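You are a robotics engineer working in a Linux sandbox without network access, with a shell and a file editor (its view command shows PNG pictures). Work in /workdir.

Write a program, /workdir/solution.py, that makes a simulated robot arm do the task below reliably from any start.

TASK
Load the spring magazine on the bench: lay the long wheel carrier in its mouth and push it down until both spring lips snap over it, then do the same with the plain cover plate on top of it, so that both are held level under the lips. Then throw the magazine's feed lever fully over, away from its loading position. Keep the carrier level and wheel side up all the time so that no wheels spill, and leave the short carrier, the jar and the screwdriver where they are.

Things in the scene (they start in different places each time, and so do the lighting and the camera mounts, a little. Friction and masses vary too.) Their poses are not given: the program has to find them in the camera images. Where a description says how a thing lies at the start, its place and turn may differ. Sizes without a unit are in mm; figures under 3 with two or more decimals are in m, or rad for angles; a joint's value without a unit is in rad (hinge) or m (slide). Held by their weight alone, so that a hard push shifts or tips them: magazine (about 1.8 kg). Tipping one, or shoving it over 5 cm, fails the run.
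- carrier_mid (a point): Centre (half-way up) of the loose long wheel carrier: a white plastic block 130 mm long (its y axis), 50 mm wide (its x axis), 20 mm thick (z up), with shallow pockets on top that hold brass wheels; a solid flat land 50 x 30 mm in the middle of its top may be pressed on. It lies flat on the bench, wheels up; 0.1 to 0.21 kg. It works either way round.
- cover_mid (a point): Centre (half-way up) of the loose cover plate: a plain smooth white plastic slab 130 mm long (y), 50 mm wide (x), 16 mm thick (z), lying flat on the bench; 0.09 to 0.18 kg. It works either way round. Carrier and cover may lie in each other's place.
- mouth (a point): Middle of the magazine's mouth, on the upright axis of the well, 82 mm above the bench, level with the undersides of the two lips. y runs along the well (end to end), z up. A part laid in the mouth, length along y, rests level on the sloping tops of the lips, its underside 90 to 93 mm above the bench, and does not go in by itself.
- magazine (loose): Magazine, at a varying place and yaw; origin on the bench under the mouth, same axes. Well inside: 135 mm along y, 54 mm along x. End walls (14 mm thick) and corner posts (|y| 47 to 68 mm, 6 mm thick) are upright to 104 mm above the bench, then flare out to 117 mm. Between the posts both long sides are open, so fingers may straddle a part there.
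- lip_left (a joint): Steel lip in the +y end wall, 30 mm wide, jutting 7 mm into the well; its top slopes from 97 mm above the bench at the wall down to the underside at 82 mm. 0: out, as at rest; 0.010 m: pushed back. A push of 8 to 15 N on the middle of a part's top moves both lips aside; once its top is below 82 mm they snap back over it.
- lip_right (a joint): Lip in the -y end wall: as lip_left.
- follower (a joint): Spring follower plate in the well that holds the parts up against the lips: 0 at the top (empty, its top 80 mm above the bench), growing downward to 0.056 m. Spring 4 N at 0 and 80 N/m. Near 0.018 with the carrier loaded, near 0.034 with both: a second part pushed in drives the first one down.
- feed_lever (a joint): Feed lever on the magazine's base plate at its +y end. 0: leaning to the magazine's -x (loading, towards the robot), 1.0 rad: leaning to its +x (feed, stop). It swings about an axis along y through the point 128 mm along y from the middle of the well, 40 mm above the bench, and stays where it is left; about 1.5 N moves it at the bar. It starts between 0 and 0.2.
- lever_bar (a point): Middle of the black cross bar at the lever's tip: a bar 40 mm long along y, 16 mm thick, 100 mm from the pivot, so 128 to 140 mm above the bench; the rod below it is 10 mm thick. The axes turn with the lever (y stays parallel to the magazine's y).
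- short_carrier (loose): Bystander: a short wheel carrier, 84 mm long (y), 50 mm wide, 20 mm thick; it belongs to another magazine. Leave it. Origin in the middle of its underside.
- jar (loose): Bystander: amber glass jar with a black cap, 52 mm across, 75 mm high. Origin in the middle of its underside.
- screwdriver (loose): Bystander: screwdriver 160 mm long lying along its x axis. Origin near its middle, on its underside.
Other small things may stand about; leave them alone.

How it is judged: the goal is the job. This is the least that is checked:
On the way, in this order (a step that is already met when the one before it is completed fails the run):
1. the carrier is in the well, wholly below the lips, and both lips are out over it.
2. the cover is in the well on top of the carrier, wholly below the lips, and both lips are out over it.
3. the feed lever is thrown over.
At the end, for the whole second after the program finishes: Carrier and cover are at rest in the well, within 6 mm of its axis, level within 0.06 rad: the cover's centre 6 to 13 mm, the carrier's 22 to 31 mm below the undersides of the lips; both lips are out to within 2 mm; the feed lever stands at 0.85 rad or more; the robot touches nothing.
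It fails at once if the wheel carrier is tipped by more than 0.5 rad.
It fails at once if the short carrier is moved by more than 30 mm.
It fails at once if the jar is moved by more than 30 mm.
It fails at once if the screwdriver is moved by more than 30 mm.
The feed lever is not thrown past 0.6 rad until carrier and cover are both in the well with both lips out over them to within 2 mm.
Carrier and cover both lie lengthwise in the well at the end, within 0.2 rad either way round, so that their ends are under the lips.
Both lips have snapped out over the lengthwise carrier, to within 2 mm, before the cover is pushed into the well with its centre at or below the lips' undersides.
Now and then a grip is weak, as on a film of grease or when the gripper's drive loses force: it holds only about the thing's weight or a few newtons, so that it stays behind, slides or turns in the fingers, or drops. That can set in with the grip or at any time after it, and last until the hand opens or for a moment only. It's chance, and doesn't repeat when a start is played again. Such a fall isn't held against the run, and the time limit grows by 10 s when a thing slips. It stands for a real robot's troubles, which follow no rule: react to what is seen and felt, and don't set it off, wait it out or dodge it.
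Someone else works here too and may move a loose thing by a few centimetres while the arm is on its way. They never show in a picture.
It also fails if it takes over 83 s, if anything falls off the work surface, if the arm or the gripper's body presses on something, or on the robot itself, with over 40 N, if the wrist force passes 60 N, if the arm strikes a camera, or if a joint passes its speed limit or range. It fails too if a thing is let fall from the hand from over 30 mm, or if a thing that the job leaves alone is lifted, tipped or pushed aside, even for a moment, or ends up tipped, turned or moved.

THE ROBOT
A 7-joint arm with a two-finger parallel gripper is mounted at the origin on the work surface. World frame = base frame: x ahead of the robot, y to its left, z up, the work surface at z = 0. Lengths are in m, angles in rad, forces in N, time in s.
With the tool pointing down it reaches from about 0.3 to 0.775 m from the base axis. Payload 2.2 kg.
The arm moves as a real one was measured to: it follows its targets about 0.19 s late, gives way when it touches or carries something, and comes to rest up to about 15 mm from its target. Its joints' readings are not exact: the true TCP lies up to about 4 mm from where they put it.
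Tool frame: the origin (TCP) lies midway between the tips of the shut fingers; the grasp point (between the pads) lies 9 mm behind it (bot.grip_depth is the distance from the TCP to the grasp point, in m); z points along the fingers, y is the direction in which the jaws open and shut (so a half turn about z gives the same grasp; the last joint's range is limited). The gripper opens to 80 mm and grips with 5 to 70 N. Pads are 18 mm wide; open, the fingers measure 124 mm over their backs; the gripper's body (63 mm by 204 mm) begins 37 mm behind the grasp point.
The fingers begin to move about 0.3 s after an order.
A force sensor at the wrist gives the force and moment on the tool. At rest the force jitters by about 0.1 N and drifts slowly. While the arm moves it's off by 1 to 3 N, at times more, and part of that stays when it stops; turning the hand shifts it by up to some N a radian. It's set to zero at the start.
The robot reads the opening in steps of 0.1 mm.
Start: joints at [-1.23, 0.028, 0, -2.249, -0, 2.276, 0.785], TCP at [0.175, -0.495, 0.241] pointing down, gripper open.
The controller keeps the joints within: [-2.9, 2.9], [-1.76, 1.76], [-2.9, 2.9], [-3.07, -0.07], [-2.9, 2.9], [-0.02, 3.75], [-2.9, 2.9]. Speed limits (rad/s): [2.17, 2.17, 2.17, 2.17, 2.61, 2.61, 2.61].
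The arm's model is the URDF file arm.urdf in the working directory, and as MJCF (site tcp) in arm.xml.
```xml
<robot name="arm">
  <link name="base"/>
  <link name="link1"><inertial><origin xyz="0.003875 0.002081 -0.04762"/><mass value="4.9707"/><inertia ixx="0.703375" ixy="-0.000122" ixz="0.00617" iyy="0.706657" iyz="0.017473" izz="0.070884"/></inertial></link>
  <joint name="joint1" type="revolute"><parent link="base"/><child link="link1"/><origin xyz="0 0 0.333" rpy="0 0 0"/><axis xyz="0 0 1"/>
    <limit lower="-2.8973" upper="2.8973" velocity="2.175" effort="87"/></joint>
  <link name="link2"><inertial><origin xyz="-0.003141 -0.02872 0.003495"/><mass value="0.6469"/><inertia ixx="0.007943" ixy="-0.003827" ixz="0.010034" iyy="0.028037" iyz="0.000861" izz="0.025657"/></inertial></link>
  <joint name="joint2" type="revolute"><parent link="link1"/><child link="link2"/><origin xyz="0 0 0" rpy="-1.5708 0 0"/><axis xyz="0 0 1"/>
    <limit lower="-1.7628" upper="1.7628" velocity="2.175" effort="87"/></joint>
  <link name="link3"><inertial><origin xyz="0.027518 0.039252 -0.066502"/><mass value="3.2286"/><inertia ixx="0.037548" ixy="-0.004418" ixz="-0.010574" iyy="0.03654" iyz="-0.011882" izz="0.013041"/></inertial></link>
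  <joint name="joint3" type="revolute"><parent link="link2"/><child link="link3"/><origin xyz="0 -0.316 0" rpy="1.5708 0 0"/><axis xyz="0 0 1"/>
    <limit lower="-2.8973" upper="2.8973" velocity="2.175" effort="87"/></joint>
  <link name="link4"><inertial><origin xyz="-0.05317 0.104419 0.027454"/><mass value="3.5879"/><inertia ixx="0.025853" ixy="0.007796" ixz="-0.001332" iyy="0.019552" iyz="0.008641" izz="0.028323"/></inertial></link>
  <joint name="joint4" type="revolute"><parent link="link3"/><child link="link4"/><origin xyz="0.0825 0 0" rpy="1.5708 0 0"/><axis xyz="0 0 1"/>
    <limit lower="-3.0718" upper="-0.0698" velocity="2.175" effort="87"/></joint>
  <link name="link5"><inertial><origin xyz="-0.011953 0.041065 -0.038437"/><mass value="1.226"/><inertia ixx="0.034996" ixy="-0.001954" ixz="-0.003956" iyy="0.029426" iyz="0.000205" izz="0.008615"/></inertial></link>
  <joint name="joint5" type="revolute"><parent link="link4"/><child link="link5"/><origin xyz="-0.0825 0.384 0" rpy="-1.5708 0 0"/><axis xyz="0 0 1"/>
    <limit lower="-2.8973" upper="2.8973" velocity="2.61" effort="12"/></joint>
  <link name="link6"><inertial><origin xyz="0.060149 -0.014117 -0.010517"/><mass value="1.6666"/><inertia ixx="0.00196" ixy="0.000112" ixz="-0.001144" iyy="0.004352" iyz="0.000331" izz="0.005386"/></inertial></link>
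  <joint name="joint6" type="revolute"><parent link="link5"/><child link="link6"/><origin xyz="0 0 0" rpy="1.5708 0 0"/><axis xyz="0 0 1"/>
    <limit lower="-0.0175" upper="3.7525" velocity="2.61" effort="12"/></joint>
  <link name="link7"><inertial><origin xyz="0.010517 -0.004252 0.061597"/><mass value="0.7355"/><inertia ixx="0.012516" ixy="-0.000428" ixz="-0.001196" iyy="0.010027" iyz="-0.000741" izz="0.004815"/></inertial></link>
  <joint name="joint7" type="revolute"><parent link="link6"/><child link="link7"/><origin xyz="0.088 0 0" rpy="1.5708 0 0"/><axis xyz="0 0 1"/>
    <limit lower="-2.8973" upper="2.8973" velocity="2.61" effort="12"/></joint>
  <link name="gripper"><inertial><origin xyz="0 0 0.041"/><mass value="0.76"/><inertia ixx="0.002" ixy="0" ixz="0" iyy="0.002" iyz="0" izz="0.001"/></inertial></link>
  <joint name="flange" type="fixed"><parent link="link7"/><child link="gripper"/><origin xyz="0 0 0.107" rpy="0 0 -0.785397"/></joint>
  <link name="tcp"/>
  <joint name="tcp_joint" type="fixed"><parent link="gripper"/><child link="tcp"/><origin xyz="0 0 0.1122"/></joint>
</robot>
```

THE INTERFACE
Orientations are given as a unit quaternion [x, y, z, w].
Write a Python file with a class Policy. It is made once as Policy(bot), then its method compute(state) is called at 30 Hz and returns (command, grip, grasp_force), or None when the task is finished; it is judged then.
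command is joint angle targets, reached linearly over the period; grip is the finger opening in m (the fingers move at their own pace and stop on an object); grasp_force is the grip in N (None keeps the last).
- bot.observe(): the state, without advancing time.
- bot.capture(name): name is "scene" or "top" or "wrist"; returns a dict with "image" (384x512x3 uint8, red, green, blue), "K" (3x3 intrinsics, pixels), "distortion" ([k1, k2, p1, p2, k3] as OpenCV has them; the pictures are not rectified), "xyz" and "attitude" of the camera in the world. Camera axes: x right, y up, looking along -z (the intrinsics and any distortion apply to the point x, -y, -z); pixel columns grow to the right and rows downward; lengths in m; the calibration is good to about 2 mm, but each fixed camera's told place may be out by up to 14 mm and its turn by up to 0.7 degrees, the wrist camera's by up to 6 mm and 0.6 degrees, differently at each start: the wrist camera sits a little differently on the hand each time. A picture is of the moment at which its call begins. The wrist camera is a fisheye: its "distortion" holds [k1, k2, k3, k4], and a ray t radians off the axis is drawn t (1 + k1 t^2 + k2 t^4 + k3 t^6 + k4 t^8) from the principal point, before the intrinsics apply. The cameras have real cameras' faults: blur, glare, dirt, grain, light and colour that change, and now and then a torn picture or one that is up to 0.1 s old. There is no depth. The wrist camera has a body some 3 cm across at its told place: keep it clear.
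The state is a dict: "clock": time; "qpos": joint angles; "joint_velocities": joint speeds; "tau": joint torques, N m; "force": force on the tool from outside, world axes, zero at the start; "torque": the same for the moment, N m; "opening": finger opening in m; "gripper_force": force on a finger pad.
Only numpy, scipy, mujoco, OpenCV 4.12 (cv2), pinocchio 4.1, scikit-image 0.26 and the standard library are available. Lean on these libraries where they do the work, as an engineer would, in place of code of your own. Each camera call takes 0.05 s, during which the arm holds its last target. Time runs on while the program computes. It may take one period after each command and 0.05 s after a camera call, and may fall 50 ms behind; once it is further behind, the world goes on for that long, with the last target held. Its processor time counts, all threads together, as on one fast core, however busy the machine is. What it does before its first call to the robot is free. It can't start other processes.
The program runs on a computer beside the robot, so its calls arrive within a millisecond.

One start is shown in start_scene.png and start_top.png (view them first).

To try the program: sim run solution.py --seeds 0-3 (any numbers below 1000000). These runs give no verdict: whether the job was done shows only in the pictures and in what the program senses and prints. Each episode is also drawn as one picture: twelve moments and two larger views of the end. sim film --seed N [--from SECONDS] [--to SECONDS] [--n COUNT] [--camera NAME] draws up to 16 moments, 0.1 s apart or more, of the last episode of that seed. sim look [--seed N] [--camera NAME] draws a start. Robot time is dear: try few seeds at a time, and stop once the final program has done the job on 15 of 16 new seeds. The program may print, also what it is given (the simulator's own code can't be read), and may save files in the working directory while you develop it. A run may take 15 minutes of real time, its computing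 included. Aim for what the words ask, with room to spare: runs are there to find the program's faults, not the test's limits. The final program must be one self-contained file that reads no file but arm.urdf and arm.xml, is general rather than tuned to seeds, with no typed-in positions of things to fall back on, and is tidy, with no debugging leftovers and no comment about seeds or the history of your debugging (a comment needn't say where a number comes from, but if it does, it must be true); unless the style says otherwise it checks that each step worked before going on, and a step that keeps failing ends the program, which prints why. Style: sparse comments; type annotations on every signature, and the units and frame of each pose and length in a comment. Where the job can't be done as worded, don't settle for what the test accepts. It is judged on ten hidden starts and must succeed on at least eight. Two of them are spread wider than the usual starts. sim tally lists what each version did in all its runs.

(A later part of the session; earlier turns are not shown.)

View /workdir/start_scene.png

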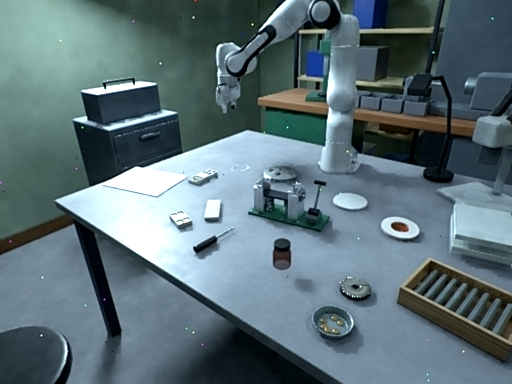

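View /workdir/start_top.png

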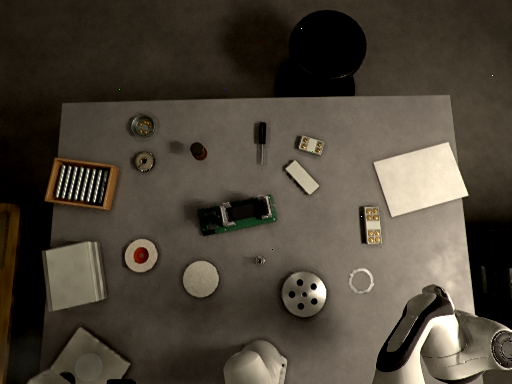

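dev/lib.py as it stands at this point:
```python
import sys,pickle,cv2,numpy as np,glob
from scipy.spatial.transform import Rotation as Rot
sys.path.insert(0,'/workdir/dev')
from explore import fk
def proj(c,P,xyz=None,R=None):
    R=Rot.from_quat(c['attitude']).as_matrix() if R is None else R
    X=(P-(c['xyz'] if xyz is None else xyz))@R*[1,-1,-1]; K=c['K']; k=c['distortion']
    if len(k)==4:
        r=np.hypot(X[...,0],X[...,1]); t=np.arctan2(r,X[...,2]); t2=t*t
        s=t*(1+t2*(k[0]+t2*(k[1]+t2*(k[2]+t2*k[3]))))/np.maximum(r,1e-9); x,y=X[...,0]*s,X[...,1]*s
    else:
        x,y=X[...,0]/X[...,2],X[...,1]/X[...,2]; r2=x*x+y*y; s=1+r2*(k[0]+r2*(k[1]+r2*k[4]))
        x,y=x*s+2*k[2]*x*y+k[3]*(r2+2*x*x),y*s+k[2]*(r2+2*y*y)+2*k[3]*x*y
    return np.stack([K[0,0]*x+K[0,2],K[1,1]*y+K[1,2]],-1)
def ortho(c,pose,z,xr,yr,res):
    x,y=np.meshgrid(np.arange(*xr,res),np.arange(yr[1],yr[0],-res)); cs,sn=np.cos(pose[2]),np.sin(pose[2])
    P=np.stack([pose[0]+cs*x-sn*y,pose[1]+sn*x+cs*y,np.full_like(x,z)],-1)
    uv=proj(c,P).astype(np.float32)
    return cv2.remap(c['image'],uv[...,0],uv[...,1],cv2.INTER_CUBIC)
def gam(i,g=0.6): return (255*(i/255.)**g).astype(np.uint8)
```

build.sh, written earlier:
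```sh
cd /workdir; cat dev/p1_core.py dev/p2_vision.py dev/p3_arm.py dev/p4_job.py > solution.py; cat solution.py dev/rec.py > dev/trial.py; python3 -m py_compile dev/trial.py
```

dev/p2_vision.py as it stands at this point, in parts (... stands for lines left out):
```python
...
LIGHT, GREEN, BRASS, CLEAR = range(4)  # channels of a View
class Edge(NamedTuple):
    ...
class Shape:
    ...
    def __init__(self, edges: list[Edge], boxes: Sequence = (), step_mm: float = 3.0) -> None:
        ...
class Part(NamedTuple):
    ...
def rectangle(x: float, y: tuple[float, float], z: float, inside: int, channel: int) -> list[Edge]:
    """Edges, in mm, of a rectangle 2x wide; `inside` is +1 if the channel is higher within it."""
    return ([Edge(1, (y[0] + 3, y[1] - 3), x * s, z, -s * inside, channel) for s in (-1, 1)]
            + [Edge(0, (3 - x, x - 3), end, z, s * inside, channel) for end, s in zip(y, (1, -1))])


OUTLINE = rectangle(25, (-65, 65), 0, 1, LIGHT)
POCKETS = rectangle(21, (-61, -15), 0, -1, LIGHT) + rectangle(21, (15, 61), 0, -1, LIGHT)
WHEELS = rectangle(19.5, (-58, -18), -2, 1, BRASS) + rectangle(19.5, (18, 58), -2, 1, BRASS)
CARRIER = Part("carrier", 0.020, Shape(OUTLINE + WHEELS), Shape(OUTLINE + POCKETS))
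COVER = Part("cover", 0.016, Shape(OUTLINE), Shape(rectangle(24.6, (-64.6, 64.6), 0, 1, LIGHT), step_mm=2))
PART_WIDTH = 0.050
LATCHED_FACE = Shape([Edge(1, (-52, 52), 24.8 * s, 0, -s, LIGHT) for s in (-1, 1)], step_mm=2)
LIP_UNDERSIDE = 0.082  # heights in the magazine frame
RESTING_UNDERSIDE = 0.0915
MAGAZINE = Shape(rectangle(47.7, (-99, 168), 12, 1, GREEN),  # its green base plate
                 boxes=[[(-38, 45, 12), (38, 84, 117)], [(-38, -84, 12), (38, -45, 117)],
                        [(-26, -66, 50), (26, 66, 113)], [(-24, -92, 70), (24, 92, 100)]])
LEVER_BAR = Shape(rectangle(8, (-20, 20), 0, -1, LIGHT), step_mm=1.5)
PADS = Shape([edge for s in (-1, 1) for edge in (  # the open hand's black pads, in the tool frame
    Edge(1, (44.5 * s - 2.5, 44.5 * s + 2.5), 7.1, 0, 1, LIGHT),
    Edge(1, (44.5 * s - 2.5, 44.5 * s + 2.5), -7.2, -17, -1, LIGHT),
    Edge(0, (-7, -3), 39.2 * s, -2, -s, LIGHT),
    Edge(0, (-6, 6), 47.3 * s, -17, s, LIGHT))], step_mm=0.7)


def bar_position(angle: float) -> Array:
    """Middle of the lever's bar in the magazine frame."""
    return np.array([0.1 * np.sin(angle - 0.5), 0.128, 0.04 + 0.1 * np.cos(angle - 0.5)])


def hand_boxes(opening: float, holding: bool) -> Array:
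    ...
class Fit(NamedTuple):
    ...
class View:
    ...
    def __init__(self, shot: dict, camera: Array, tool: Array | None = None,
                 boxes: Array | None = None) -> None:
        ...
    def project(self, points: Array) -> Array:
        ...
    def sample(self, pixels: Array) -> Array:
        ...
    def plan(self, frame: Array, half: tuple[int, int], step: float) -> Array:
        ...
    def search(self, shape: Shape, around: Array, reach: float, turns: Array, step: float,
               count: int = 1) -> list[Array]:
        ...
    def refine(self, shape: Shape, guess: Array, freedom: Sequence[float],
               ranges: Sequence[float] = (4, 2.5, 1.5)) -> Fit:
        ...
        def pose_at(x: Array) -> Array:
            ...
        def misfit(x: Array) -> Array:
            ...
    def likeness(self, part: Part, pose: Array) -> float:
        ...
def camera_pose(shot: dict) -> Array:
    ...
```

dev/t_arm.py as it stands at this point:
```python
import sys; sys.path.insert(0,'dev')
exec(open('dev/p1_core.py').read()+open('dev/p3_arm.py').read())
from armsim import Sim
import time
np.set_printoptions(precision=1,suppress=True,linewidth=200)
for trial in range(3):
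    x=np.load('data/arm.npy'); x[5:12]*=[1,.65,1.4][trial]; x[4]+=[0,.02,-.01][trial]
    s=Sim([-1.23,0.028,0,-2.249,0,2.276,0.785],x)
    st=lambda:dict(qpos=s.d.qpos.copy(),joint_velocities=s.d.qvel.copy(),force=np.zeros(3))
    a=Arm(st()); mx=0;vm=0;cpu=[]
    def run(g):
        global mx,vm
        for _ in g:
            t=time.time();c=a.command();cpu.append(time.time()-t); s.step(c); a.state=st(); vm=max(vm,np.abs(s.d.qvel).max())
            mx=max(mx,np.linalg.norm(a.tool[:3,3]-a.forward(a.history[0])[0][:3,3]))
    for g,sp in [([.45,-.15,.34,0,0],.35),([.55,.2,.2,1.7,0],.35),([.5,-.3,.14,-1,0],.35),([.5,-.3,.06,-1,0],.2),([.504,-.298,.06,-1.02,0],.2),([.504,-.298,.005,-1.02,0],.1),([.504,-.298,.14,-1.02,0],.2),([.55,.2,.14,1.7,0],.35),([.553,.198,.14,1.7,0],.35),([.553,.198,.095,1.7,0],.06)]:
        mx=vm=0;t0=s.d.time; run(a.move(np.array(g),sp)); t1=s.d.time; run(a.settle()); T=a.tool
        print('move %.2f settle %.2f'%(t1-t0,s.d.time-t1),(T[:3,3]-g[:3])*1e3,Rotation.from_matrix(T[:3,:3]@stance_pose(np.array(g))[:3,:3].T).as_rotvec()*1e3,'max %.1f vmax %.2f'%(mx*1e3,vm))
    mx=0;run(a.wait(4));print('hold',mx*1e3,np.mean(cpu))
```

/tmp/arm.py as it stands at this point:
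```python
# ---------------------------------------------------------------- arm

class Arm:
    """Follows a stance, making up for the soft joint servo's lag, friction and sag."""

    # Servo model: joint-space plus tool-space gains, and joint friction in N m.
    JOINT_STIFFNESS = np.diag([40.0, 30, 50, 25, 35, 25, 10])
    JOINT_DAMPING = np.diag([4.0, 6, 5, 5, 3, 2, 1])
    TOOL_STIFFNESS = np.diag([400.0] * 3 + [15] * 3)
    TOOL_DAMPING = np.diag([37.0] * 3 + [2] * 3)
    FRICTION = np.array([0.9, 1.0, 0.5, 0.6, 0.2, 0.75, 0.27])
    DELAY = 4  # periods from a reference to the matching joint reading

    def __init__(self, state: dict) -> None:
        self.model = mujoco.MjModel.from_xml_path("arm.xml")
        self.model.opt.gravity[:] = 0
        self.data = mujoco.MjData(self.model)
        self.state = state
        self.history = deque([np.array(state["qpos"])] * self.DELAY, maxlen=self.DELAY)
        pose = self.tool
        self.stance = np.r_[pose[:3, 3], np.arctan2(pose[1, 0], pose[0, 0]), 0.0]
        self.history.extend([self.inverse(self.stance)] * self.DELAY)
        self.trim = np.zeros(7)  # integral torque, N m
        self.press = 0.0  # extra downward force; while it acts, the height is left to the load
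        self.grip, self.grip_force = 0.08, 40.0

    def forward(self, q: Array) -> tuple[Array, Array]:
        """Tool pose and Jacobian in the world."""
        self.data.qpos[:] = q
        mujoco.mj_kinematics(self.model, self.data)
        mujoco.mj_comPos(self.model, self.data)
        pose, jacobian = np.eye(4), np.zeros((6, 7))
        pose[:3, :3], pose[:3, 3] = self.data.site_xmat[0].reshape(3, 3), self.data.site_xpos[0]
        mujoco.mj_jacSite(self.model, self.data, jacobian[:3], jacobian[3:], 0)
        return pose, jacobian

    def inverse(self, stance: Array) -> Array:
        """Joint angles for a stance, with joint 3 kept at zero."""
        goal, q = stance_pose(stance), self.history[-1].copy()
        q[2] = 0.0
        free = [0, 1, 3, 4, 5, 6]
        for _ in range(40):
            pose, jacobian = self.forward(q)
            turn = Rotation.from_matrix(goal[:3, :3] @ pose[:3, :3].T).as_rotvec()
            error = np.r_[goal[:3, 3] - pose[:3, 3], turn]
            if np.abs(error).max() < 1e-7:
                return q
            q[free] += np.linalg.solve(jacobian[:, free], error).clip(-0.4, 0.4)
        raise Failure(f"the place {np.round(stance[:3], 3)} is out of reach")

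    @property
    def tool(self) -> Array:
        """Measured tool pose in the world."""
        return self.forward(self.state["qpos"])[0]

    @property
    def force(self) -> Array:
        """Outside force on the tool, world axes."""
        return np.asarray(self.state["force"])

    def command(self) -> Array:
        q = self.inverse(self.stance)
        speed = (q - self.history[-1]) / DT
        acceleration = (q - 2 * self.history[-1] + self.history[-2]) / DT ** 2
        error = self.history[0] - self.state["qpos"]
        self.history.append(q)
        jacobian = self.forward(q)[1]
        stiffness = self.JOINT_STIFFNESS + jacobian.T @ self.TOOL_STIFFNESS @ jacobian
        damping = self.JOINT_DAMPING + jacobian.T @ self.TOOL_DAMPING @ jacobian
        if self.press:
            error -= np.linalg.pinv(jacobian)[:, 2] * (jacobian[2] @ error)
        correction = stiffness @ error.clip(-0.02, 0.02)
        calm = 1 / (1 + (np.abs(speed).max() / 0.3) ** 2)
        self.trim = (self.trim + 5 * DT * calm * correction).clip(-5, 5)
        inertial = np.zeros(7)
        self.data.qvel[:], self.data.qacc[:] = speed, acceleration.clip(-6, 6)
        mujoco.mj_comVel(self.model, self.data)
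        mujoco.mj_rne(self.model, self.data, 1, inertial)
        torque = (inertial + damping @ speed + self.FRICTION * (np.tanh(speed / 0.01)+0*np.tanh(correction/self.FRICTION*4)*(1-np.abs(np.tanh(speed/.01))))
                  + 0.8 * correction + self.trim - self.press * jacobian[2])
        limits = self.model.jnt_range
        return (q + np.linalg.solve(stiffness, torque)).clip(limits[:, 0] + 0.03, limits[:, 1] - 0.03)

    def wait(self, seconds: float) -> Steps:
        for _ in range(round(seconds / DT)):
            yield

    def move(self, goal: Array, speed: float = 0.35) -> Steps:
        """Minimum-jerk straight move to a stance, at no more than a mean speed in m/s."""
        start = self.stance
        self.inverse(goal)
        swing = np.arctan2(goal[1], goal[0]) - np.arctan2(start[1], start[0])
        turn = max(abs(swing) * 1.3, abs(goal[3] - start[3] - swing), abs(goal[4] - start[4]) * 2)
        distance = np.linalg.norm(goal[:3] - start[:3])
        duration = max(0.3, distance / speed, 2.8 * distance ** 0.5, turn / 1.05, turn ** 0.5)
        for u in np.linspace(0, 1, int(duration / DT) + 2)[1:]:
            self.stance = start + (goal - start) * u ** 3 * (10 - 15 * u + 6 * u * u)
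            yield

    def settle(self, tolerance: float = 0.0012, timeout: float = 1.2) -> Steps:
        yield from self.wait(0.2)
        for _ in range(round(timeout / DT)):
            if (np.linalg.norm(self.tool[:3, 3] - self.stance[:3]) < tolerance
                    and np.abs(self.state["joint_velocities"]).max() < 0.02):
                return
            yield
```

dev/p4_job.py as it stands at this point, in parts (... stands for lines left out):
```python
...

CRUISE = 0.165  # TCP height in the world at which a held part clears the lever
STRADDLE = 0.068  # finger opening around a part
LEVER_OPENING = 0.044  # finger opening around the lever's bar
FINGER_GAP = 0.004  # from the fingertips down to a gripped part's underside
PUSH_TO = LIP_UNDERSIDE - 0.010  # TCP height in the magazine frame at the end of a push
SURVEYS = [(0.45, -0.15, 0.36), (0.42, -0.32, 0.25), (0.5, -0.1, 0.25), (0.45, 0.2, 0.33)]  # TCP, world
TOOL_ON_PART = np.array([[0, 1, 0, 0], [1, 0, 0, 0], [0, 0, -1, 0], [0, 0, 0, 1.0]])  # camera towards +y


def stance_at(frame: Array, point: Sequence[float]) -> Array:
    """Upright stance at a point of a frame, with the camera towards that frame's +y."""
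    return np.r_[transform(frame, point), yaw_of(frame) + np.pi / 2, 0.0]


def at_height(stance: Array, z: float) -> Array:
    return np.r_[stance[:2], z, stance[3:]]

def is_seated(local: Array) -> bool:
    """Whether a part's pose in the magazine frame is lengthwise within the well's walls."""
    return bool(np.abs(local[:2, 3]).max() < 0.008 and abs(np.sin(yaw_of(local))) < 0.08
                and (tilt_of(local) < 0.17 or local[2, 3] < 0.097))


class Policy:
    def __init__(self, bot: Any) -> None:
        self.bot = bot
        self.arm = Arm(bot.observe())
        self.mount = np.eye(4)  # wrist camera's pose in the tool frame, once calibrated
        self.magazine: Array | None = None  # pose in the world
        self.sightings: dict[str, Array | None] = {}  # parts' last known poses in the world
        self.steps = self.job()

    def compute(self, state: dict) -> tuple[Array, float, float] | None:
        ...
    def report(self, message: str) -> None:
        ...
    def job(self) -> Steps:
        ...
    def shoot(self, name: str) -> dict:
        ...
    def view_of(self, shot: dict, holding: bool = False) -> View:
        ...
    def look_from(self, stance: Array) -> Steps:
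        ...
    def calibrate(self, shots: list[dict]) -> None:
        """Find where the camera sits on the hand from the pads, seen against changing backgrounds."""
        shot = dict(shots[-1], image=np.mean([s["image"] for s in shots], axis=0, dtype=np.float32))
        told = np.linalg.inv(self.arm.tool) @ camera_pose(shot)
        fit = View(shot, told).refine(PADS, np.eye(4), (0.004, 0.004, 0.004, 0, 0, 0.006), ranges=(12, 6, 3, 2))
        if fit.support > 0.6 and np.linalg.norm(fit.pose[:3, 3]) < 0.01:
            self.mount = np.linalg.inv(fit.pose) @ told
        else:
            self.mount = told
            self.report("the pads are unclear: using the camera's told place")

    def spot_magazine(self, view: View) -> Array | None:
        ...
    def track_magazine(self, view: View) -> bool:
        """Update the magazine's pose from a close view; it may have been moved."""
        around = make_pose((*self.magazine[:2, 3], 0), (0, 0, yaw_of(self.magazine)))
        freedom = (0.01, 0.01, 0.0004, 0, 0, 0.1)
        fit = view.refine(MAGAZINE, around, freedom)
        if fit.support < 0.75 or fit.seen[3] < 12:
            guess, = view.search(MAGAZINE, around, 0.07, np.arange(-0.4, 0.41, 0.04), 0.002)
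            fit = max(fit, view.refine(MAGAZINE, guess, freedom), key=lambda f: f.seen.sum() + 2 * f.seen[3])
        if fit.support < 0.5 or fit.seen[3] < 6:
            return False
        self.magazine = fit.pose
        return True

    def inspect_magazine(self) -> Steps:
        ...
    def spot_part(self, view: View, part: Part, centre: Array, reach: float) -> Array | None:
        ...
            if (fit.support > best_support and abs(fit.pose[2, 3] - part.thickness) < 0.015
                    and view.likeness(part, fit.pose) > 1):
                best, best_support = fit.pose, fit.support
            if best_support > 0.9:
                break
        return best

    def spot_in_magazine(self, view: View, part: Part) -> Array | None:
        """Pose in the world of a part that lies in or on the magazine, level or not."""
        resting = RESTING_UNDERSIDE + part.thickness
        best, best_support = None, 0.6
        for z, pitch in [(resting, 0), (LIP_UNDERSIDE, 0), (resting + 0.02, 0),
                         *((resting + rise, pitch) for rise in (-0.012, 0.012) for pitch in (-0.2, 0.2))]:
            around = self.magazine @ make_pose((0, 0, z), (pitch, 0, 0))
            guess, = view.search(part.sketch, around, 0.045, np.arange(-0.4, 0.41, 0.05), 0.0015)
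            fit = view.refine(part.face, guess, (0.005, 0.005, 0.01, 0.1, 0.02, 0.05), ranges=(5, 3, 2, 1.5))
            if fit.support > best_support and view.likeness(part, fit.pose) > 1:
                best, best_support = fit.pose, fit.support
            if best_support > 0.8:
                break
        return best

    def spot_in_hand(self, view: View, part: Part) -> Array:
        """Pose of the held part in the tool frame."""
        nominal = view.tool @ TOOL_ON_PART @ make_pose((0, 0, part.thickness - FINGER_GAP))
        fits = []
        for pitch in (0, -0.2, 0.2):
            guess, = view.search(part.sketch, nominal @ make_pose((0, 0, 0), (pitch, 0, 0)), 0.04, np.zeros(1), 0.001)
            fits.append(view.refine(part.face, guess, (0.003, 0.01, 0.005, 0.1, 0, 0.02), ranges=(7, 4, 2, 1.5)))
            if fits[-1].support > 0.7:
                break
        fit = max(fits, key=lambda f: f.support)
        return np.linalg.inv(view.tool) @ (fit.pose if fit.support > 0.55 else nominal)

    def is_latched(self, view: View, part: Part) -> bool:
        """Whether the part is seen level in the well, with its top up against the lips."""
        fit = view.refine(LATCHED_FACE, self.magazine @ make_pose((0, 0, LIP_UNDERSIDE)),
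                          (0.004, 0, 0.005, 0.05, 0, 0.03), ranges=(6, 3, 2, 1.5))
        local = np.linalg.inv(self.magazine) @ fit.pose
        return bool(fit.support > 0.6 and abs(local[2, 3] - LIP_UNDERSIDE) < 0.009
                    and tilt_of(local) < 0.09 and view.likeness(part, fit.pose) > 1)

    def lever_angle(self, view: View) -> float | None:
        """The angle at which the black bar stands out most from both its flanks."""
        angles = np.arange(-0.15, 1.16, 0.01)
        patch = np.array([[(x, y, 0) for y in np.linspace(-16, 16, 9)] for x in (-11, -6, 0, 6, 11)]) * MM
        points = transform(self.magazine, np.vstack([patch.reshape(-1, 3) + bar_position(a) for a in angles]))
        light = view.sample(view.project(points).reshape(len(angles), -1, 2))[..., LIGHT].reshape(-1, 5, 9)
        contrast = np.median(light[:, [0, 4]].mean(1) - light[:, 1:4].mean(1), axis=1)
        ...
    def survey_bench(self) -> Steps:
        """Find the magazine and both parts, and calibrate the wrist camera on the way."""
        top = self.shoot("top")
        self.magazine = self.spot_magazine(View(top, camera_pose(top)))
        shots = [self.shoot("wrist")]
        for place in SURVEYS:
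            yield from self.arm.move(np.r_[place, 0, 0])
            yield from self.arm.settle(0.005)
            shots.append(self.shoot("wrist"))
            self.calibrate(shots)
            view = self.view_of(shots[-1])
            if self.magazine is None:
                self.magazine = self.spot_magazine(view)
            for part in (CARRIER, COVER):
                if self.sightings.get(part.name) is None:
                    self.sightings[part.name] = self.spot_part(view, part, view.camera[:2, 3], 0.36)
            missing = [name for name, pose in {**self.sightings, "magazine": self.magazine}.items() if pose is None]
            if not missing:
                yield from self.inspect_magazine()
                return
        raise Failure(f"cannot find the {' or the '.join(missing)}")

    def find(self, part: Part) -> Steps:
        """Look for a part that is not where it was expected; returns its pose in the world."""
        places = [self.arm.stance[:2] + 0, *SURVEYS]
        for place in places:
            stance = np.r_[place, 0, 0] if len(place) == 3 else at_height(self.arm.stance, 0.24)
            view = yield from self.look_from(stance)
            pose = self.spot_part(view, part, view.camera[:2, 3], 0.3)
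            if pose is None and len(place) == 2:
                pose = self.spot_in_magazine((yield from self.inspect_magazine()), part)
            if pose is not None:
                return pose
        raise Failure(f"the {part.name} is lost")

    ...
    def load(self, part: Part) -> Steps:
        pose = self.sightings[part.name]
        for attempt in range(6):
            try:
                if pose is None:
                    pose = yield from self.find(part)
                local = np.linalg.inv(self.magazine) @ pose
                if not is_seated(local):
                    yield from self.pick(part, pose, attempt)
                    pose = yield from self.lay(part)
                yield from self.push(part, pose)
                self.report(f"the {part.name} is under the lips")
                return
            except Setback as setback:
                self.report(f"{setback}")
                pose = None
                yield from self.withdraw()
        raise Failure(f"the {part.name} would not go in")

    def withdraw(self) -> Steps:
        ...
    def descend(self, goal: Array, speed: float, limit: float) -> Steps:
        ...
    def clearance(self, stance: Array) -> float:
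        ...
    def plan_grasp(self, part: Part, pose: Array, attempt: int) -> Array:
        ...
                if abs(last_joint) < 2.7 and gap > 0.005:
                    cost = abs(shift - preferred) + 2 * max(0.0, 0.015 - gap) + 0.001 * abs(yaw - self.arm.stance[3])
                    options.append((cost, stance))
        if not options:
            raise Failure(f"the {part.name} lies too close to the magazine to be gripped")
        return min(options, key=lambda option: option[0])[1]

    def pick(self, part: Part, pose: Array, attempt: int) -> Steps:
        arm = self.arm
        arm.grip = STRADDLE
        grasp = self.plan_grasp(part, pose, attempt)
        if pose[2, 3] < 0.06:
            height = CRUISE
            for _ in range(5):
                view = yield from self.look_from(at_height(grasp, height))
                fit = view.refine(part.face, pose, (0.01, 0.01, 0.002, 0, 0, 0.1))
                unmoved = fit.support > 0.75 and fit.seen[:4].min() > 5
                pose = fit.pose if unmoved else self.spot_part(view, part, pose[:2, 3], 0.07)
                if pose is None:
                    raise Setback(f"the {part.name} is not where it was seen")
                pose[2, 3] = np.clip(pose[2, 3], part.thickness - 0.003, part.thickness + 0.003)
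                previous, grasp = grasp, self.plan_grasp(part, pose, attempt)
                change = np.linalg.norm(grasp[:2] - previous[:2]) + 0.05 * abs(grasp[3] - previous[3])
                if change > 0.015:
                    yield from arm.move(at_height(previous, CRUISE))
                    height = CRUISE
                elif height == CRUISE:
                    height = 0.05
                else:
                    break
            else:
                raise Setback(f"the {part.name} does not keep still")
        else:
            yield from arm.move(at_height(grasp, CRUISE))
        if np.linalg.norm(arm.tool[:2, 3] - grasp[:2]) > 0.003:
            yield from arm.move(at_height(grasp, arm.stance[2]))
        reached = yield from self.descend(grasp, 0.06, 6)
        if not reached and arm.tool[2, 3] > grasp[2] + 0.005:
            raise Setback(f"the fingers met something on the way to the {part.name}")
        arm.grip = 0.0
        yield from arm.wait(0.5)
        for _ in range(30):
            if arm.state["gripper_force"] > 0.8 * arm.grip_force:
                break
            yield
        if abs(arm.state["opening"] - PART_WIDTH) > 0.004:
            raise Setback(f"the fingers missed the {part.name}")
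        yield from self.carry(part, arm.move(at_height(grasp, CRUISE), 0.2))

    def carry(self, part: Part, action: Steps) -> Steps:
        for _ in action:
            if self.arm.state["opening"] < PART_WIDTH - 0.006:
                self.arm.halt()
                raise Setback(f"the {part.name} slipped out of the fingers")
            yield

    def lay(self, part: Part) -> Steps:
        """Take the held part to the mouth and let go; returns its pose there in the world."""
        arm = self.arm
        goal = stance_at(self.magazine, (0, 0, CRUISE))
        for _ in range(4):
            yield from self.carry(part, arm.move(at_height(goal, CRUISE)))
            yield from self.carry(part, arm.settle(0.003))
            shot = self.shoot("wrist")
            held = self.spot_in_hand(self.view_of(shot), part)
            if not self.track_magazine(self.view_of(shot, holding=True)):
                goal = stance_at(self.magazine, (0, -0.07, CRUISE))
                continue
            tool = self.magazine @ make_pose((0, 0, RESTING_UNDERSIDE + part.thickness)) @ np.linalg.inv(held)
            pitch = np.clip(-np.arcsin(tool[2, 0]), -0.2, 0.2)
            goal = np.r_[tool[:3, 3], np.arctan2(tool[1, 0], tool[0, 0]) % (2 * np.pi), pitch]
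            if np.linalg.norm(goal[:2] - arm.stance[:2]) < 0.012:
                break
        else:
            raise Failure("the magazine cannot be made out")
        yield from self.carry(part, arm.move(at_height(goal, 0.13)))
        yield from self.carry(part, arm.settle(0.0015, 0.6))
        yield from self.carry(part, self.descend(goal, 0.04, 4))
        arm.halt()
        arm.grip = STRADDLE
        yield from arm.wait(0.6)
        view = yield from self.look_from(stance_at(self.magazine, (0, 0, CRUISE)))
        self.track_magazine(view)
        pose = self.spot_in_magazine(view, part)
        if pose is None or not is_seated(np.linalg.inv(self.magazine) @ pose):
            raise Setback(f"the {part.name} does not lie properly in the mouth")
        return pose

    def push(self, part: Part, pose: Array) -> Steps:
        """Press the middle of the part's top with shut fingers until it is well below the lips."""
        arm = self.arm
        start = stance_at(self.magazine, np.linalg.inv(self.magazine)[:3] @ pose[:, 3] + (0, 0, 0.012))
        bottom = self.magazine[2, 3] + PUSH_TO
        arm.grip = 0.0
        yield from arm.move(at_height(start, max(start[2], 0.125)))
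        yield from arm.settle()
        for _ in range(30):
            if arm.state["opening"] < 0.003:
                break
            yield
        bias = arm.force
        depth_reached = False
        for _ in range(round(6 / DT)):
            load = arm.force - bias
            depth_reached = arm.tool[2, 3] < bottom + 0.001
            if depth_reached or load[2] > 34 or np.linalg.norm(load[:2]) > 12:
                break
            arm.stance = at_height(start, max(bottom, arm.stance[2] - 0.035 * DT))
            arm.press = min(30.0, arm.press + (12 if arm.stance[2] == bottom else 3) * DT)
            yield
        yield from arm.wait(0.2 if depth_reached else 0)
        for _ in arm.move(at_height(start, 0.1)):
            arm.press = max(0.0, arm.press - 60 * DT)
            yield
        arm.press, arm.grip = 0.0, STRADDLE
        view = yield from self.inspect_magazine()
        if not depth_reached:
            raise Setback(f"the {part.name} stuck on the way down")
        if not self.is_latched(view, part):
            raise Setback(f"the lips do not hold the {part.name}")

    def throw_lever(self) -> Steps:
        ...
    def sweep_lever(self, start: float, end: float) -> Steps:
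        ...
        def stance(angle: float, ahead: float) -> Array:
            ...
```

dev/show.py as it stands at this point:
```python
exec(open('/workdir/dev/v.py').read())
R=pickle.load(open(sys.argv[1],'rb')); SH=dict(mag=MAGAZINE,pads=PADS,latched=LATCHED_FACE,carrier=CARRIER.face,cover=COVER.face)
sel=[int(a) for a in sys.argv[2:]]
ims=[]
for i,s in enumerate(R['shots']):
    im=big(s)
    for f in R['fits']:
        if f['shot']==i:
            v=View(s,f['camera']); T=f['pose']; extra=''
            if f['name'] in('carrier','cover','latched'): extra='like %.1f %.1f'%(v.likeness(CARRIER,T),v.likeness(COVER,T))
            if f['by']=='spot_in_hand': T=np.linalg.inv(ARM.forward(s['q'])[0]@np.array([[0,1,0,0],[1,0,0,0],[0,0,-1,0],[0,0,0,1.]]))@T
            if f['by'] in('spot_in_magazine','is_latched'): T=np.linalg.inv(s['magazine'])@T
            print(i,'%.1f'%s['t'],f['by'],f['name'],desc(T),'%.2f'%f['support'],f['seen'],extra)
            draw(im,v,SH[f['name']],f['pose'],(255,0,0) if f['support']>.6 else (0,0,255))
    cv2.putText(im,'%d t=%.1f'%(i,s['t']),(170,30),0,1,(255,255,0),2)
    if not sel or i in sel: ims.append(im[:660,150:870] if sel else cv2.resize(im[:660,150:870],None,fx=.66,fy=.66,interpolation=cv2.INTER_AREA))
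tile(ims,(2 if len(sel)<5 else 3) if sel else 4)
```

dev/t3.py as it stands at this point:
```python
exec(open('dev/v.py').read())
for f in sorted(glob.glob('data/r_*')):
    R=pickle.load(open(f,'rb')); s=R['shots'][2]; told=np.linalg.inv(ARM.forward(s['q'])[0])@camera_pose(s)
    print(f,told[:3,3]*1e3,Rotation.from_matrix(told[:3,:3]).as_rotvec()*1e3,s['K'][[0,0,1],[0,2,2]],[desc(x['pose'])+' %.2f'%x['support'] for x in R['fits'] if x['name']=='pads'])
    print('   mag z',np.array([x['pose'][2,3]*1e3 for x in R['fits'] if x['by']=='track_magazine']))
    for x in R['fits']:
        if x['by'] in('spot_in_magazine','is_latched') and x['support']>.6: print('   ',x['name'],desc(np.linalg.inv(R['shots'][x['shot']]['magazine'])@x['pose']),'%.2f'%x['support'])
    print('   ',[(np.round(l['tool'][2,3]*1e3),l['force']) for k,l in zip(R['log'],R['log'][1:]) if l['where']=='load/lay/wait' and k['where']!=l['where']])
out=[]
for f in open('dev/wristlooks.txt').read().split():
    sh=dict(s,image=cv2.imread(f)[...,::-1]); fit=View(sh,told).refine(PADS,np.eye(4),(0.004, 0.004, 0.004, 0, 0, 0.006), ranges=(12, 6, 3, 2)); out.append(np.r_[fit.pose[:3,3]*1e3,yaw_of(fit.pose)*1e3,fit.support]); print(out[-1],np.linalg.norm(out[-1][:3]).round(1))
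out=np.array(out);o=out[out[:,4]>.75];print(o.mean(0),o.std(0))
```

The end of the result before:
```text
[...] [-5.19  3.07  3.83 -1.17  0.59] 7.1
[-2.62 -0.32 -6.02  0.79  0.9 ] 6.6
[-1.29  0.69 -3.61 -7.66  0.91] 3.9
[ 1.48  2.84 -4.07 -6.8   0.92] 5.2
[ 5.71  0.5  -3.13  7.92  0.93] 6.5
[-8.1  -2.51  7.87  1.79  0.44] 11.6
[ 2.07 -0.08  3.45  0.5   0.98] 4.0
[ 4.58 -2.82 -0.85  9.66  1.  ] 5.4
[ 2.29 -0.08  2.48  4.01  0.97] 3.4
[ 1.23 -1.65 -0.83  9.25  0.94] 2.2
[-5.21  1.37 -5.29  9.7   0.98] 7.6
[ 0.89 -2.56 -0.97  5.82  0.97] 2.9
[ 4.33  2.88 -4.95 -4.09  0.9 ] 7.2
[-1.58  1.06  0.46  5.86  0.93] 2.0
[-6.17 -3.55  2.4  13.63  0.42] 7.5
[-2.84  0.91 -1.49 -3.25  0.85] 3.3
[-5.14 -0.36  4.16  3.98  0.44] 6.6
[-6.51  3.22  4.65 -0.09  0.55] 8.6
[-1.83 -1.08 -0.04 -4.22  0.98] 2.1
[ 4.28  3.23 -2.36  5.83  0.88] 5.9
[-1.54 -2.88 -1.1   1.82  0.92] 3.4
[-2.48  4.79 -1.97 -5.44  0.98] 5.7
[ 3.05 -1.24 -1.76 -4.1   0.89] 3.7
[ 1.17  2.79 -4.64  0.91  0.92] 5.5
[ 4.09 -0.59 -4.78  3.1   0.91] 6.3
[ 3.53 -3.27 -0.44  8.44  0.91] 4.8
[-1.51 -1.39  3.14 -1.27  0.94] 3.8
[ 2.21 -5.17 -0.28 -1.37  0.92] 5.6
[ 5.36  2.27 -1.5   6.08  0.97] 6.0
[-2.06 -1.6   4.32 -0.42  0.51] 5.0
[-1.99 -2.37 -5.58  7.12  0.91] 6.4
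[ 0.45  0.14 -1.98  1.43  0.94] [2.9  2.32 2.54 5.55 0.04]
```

```bash
cd /workdir; cat > dev/t4.py <<'E'
exec(open('dev/v.py').read())
ims=[]
for f in sorted(glob.glob('data/r_*')):
    R=pickle.load(open(f,'rb')); s=R['shots'][3]; tool=ARM.forward(s['q'])[0]; v=View(s,tool@s['mount'],tool,hand_boxes(.08,False))
    mag=[x['pose'] for x in R['fits'] if x['shot']==3][-1]
    print(f,desc(mag),transform(np.linalg.inv(mag),v.camera[:3,3])*1e3)
    m0=mag.copy(); m0[2,3]=0
    for ch,sg in((GREEN,1),(LIGHT,1)):
      o=[]
      for sx in(-1,1):
        fit=v.refine(Shape([Edge(1,(-40,40),24.5*sx,80,sx*sg,ch)],step_mm=1),m0,(.02,0,0,0,0,0)); o+=[(np.linalg.inv(m0)@fit.pose)[0,3]*1e3,fit.support]
      print('  follower',np.array(o))
    from lib import ortho
    c=dict(s,xyz=v.camera[:3,3],attitude=Rotation.from_matrix(v.camera[:3,:3]@np.diag([1,-1,-1])).as_quat())
    im=gam(ortho(c,(*mag[:2,3],yaw_of(mag)),.116,(-.048,.048),(-.1,.1),.00025),.6)
    for x in(-37,37,-33,33): im[::3,int(192+4*x)]=[255,0,0]
    for y in(-81.5,-67.5,-47,47,67.5,81.5): im[int(400-4*y),::4]=[255,0,0]
    ims.append(im)
tile(ims,5)
E
python3 dev/t4.py
```

View /workdir/dev/m.png

```text
data/r_215559841.pkl [598.05 216.56  -3.33] yaw 0.218 tilt 0.000 [-23.52  90.76 258.72]
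  follower [-0.05  1.   -0.91  1.  ]
  follower [ 1.56  1.   -0.22  0.85]
data/r_215712582.pkl [595.19  60.81  -1.92] yaw -0.131 tilt 0.000 [-28.69  65.78 258.01]
  follower [ 0.53  0.72 -1.1   1.  ]
  follower [1.39 0.49 0.78 0.95]
data/r_215717290.pkl [525.59  -7.61  -4.  ] yaw -0.325 tilt 0.000 [-37.17  67.97 261.76]
  follower [-1.89  0.85 -2.95  1.  ]
  follower [ 0.    0.   -1.44  0.98]
data/r_215732595.pkl [617.68  53.05  -4.65] yaw -0.213 tilt 0.000 [-17.03  69.12 260.29]
  follower [-0.79  1.   -1.7   1.  ]
  follower [-3.15  0.28 -1.09  0.91]
data/r_215741073.pkl [532.78 153.43  -1.86] yaw -0.297 tilt 0.000 [-19.39  76.63 254.18]
  follower [-0.59  1.   -1.48  1.  ]
  follower [-0.76  0.61 -0.79  0.94]
```

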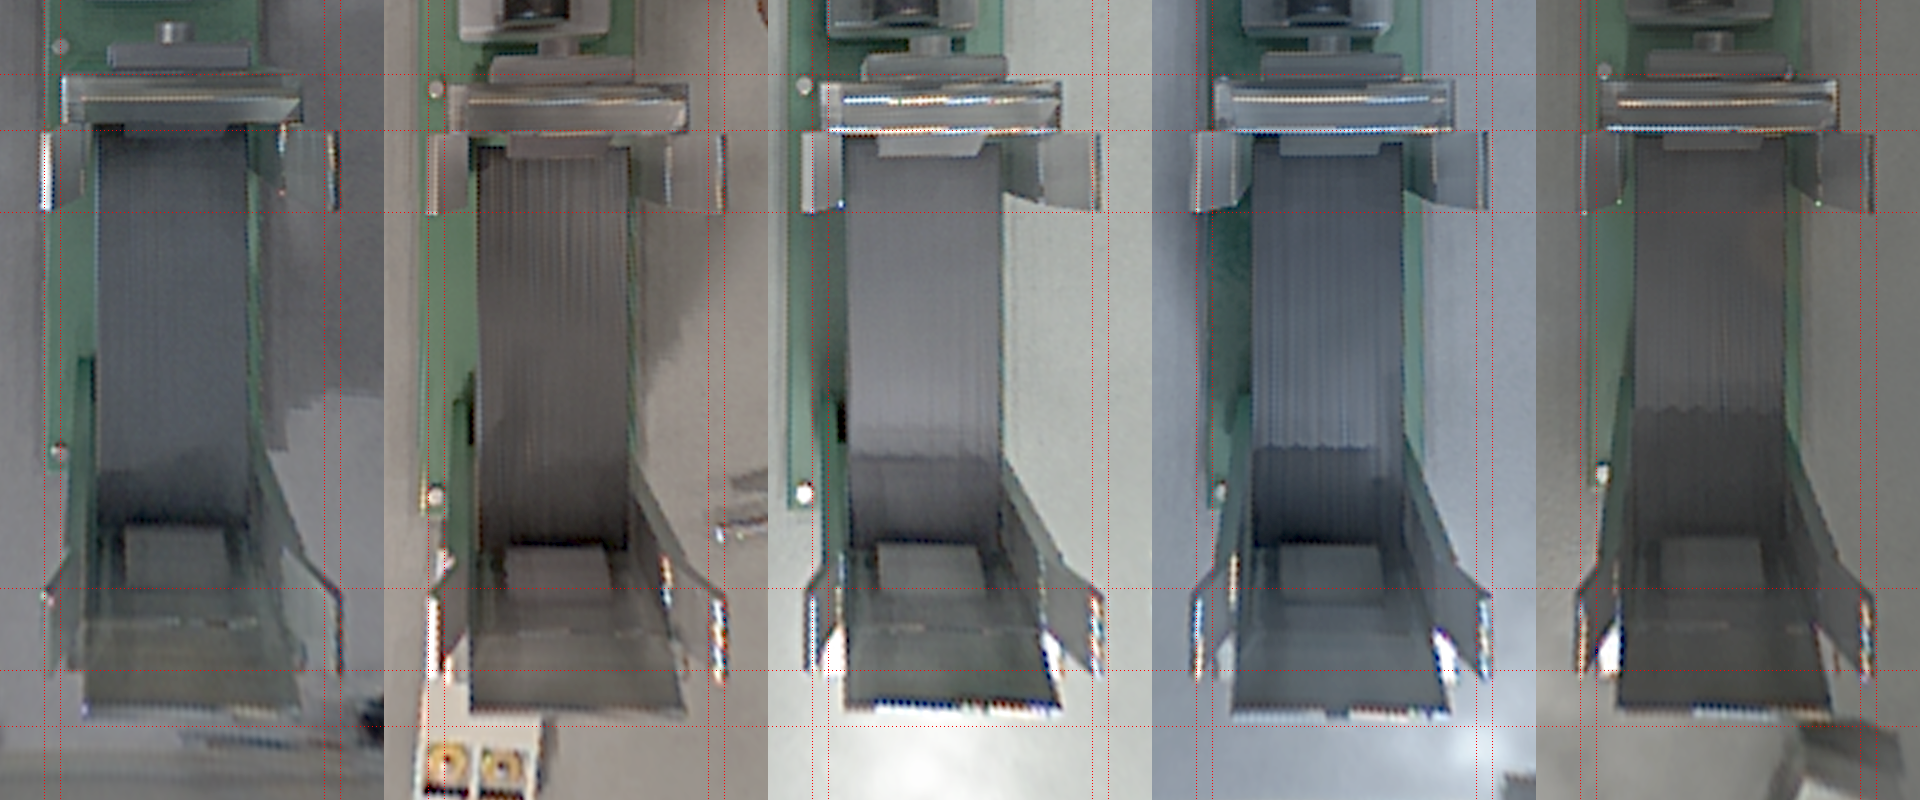

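```bash
cd /workdir; cat > dev/ed.py <<'E'
def sub(f,pairs):
    s=open(f).read()
    for a,b in pairs:
        assert s.count(a)==1,(a,s.count(a)); s=s.replace(a,b)
    open(f,'w').write(s)
def between(f,a,b,new):
    s=open(f).read(); i=s.index(a); j=s.index(b,i); open(f,'w').write(s[:i]+new+s[j:])
E
python3 - <<'E'
import sys; sys.path.insert(0,'dev')
from ed import *
V='dev/p2_vision.py'; J='dev/p4_job.py'
between(V,'LEVER_BAR =','def bar_position','''FOLLOWER = Shape([Edge(1, (-40, 40), 24 * s, 80, s, GREEN) for s in (-1, 1)], step_mm=2)
UPRIGHT = np.array([[0, 1, 0, 0], [1, 0, 0, 0], [0, 0, -1, 0], [0, 0, 0, 1.0]])  # in the tool frame: z up, y to the camera
PADS = Shape([edge for s in (-1, 1) for edge in (  # the wide open hand's black pads, in the UPRIGHT frame
    Edge(0, (44.5 * s - 2.5, 44.5 * s + 2.5), 7.1, 1.2, 1, LIGHT),
    Edge(0, (44.5 * s - 2.5, 44.5 * s + 2.5), -7.2, 18.2, -1, LIGHT),
    Edge(1, (-7, -3), 39.2 * s, 3.2, -s, LIGHT),
    Edge(1, (-6, 6), 47.3 * s, 18.2, s, LIGHT))], step_mm=0.7)


''')
sub(V,[("rectangle(47.7,","rectangle(47.2,"),("rectangle(24.6, (-64.6, 64.6)","rectangle(24.4, (-64.4, 64.4)")])
sub('dev/p3_arm.py',[("0.08, 40.0","0.08, 60.0")])
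between(J,'TOOL_ON_PART =','\n\ndef stance_at','')
between(J,"        fit = View(shot, told).refine(","        else:\n            self.mount = told",'''        view = View(shot, told)
        guesses = [view.search(PADS, UPRIGHT @ make_pose((0, 0, z)), 0.009, np.zeros(1), 0.0005)[0]
                   for z in (-0.004, 0, 0.004)]
        fit = max((view.refine(PADS, guess, (0.003, 0.003, 0.003, 0, 0, 0.006)) for guess in guesses),
                  key=lambda f: f.support)
        if fit.support > 0.65 and np.linalg.norm(fit.pose[:3, 3]) < 0.01:
            self.mount = UPRIGHT @ np.linalg.inv(fit.pose) @ told
''')
between(J,"    def spot_in_magazine","    def is_latched",'''    def spot_in_magazine(self, view: View, part: Part) -> Array | None:
        """Pose in the world of a part that lies in or on the magazine, level or not."""
        resting = RESTING_UNDERSIDE + part.thickness
        best, best_merit = None, 0.0
        for z, pitch in ((resting, 0), (LIP_UNDERSIDE, 0), (resting + 0.025, 0),
                         (resting, -0.16), (resting, 0.16), (resting + 0.008, -0.3), (resting + 0.008, 0.3)):
            around = self.magazine @ make_pose((0, 0, z), (pitch, 0, 0))
            guess, = view.search(part.sketch, around, 0.045, np.arange(-0.4, 0.41, 0.05), 0.0015)
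            for start in (around, guess):
                fit = view.refine(part.face, start, (0.005, 0.005, 0.01, 0.05, 0.02, 0.05), ranges=(5, 3, 2, 1.5))
                likeness = view.likeness(part, fit.pose)
                if fit.support < 0.6 or likeness < 1:
                    continue
                if fit.support > 0.85 and likeness > 2.5 and is_seated(np.linalg.inv(self.magazine) @ fit.pose):
                    return fit.pose
                merit = fit.support + 0.15 * np.log(likeness)
                if merit > best_merit:
                    best, best_merit = fit.pose, merit
        return best

    def spot_in_hand(self, view: View, part: Part, expected: Array) -> Array:
        """Pose of the held part in the tool frame: as expected, unless it is seen to have slid or turned."""
        around = view.tool @ expected
        freedom, ranges = (0.0005, 0.01, 0.005, 0.1, 0, 0.003), (6, 4, 2, 1.5)
        fit = view.refine(part.face, around, freedom, ranges)
        if fit.support < 0.7 or fit.seen[3] < 5:
            for pitch in (0, -0.2, 0.2):
                guess, = view.search(part.sketch, around @ make_pose((0, 0, 0), (pitch, 0, 0)), 0.04, np.zeros(1), 0.001)
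                other = view.refine(part.face, guess, freedom, ranges)
                if other.support > fit.support + 0.1:
                    fit = other
        slip = np.linalg.inv(around) @ fit.pose
        if fit.support < 0.6 or abs(slip[0, 3]) > 0.003 or (np.abs(slip[:3, 3]).max() < 0.004 and tilt_of(slip) < 0.06):
            return expected
        return np.linalg.inv(view.tool) @ fit.pose

''')
between(J,"    def lay(self","    def push(",'''    def lay(self, part: Part, held: Array) -> Steps:
        """Lay the part, `held` at a pose in the tool frame, in the mouth; returns its pose in the world."""
        arm = self.arm
        goal = stance_at(self.magazine, (0, 0, CRUISE))
        for _ in range(4):
            yield from self.carry(part, arm.move(at_height(goal, CRUISE)))
            yield from self.carry(part, arm.settle(0.003))
            shot = self.shoot("wrist")
            held = self.spot_in_hand(self.view_of(shot), part, held)
            if not self.track_magazine(self.view_of(shot, holding=True)):
                goal = stance_at(self.magazine, (0, -0.07, CRUISE))
                continue
            tool = self.magazine @ make_pose((0, 0, RESTING_UNDERSIDE + part.thickness)) @ np.linalg.inv(held)
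            pitch = np.clip(-np.arcsin(tool[2, 0]), -0.2, 0.2)
            goal = np.r_[tool[:3, 3], np.arctan2(tool[1, 0], tool[0, 0]) % (2 * np.pi), pitch]
            if np.linalg.norm(goal[:2] - arm.stance[:2]) < 0.012:
                break
        else:
            raise Failure("the magazine cannot be made out")
        yield from self.carry(part, arm.move(at_height(goal, goal[2] + 0.03)))
        yield from self.carry(part, arm.settle(0.0012, 0.7))
        yield from self.carry(part, self.ease_down(goal[2]))
        arm.grip = STRADDLE
        yield from arm.wait(0.55)
        view = yield from self.look_from(stance_at(self.magazine, (0, 0, CRUISE)))
        self.track_magazine(view)
        pose = self.spot_in_magazine(view, part)
        if pose is None or not is_seated(np.linalg.inv(self.magazine) @ pose):
            raise Setback(f"the {part.name} does not lie properly in the mouth")
        return pose

    def ease_down(self, z: float) -> Steps:
        """Sink slowly to a TCP height in the world, giving way sideways to the mouth's flares."""
        arm = self.arm
        bias, load = arm.force, np.zeros(3)
        for _ in range(round(3 / DT)):
            load += 0.5 * (arm.force - bias - load)
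            above = arm.tool[2, 3] - z
            if above < 0.001 or load[2] > (3.5 if above < 0.005 else 13):
                break
            side = load[:2] * (1 - 1.2 / max(1.2, np.linalg.norm(load[:2])))
            sinking = 0.0 if arm.stance[2] < z - 0.002 else 0.028 / (1 + max(0.0, load[2] - 2) / 2)
            arm.stance = arm.stance + np.r_[0.003 * side, -sinking, 0, 0] * DT
            yield
        arm.halt()

''')
sub(J,[
("(tilt_of(local) < 0.17 or","(tilt_of(local) < 0.13 or"),
("< 0.009\n                    and tilt_of","< 0.011\n                    and tilt_of"),
("        self.magazine = fit.pose\n","        self.magazine = fit.pose @ make_pose((self.well_offset, 0, 0))\n"),
("        self.sightings: dict","        self.well_offset = 0.0  # where the well is seen, less where its base plate is, along the magazine's x\n        self.sightings: dict"),
("""                yield from self.inspect_magazine()
                return
""","""                view = yield from self.inspect_magazine()
                fit = view.refine(FOLLOWER, self.magazine, (0.003, 0, 0, 0, 0, 0))
                if fit.support > 0.45:
                    self.well_offset = np.clip((np.linalg.inv(self.magazine) @ fit.pose)[0, 3], -0.003, 0.003)
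                return
"""),
("""                    yield from self.pick(part, pose, attempt)
                    pose = yield from self.lay(part)""","""                    held = yield from self.pick(part, pose, attempt)
                    pose = yield from self.lay(part, held)"""),
("""attempt: int) -> Steps:
        arm = self.arm
""",'''attempt: int) -> Steps:
        """Grip and lift the part from a pose in the world; returns its pose in the tool frame."""
        arm = self.arm
'''),
("""        yield from self.carry(part, arm.move(at_height(grasp, CRUISE), 0.2))
""","""        local = np.linalg.inv(arm.tool @ UPRIGHT) @ pose
        pitch = np.arcsin(local[2, 1] * np.sign(local[1, 1]))
        yield from self.carry(part, arm.move(at_height(grasp, CRUISE), 0.2))
        return UPRIGHT @ make_pose((0, local[1, 3], local[2, 3]), (pitch, 0, 0))
"""),
])
sub('dev/rec.py',[("dict(mag=MAGAZINE,","dict(fol=FOLLOWER,mag=MAGAZINE,")])
sub('dev/show.py',[("dict(mag=MAGAZINE,","dict(fol=FOLLOWER,mag=MAGAZINE,")])
E
bash dev/build.sh; cat > dev/off.py <<'E'
exec(open('/workdir/dev/v.py').read()); exec(open('/workdir/dev/p4_job.py').read())
class Bot:
    grip_depth=.0088
    def observe(s): return dict(qpos=np.array([-1.23,0.028,0,-2.249,0,2.276,0.785]),clock=0)
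def at(s):
    P=Policy(Bot()); P.arm.state=dict(qpos=s['q'],opening=s['opening'],clock=s['t']); P.mount=s['mount']; P.magazine=s['magazine']; return P
E
cat > dev/t5.py <<'E'
exec(open('dev/off.py').read())
R=pickle.load(open('data/r_215741073.pkl','rb')); s=R['shots'][2]; P=at(s); told=np.linalg.inv(P.arm.tool)@camera_pose(s); out=[]
t=time.process_time()
for f in open('dev/wristlooks.txt').read().split():
    P.calibrate([dict(s,image=cv2.imread(f)[...,::-1])]); out.append((P.mount[:3,3]-told[:3,3])*1e3)
out=np.array(out); print((time.process_time()-t)/40,out.mean(0),out.std(0),np.sort(np.linalg.norm(out,axis=1)))
for f,ids in(('data/r_215741073.pkl',(8,9,13,15,17,19,22,23)),('data/r_215717290.pkl',range(6,18)),('data/r_215559841.pkl',(7,8,10,15,16))):
  R=pickle.load(open(f,'rb'))
  for i in ids:
    names=[x['name'] for x in R['fits'] if x['shot']==i and x['by']=='spot_in_magazine']
    if not names: continue
    s=R['shots'][i]; P=at(s); P.calibrate(R['shots'][1:2]+[dict(R['shots'][2])]) if 0 else 0; v=P.view_of(s); P.track_magazine(v); t=time.process_time(); T=P.spot_in_magazine(v,CARRIER if names[0]=='carrier' else COVER); print(i,names[0],None if T is None else desc(np.linalg.inv(P.magazine)@T),time.process_time()-t)
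E
python3 dev/t5.py
```

```text
0.08409773035000001 [-0.45 -0.22  0.88] [2.76 2.59 2.43] [1.72 1.96 2.01 2.42 2.62 2.64 2.72 2.8  2.97 3.12 3.31 3.38 3.39 3.58 3.93 4.06 4.12 4.12 4.22 4.36 4.45 4.47 4.64 4.67 4.84 5.1  5.11 5.16 5.18 5.18 5.5  5.5  5.75 5.79 6.08 6.22 6.22 6.82 7.
 7.85]
8 carrier [  0.61   1.1  112.9 ] yaw -0.001 tilt 0.023 0.06991457500000031
13 cover [  0.25   5.31 107.81] yaw 0.002 tilt 0.220 0.5017531889999995
15 cover [  0.34   0.01 107.81] yaw -0.002 tilt 0.184 0.48826880799999994
17 cover [  0.72   1.48 103.04] yaw 0.008 tilt 0.177 0.4666304959999996
19 cover [  0.48   3.71 106.6 ] yaw -0.005 tilt 0.067 0.044465726000000316
22 cover [  0.34  -0.7  107.33] yaw -0.003 tilt 0.077 0.04107936200000051
7 carrier [ -2.54   1.28 114.87] yaw 0.006 tilt 0.038 0.07491738700000017
12 cover [ -0.62   1.14 107.56] yaw 0.002 tilt 0.102 0.043463018999999825
14 cover [ -0.64   0.93 107.44] yaw 0.002 tilt 0.101 0.04566544299999986
16 cover [ -2.91   1.21 109.  ] yaw -0.003 tilt 0.018 0.0458884399999997
7 carrier [  0.74   0.47 112.14] yaw -0.001 tilt 0.089 0.07702096700000016
10 carrier [ 1.46  2.11 83.79] yaw 0.001 tilt 0.008 0.7152870380000005
15 cover [  0.13   1.55 107.07] yaw -0.000 tilt 0.040 0.040535665000000165
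```

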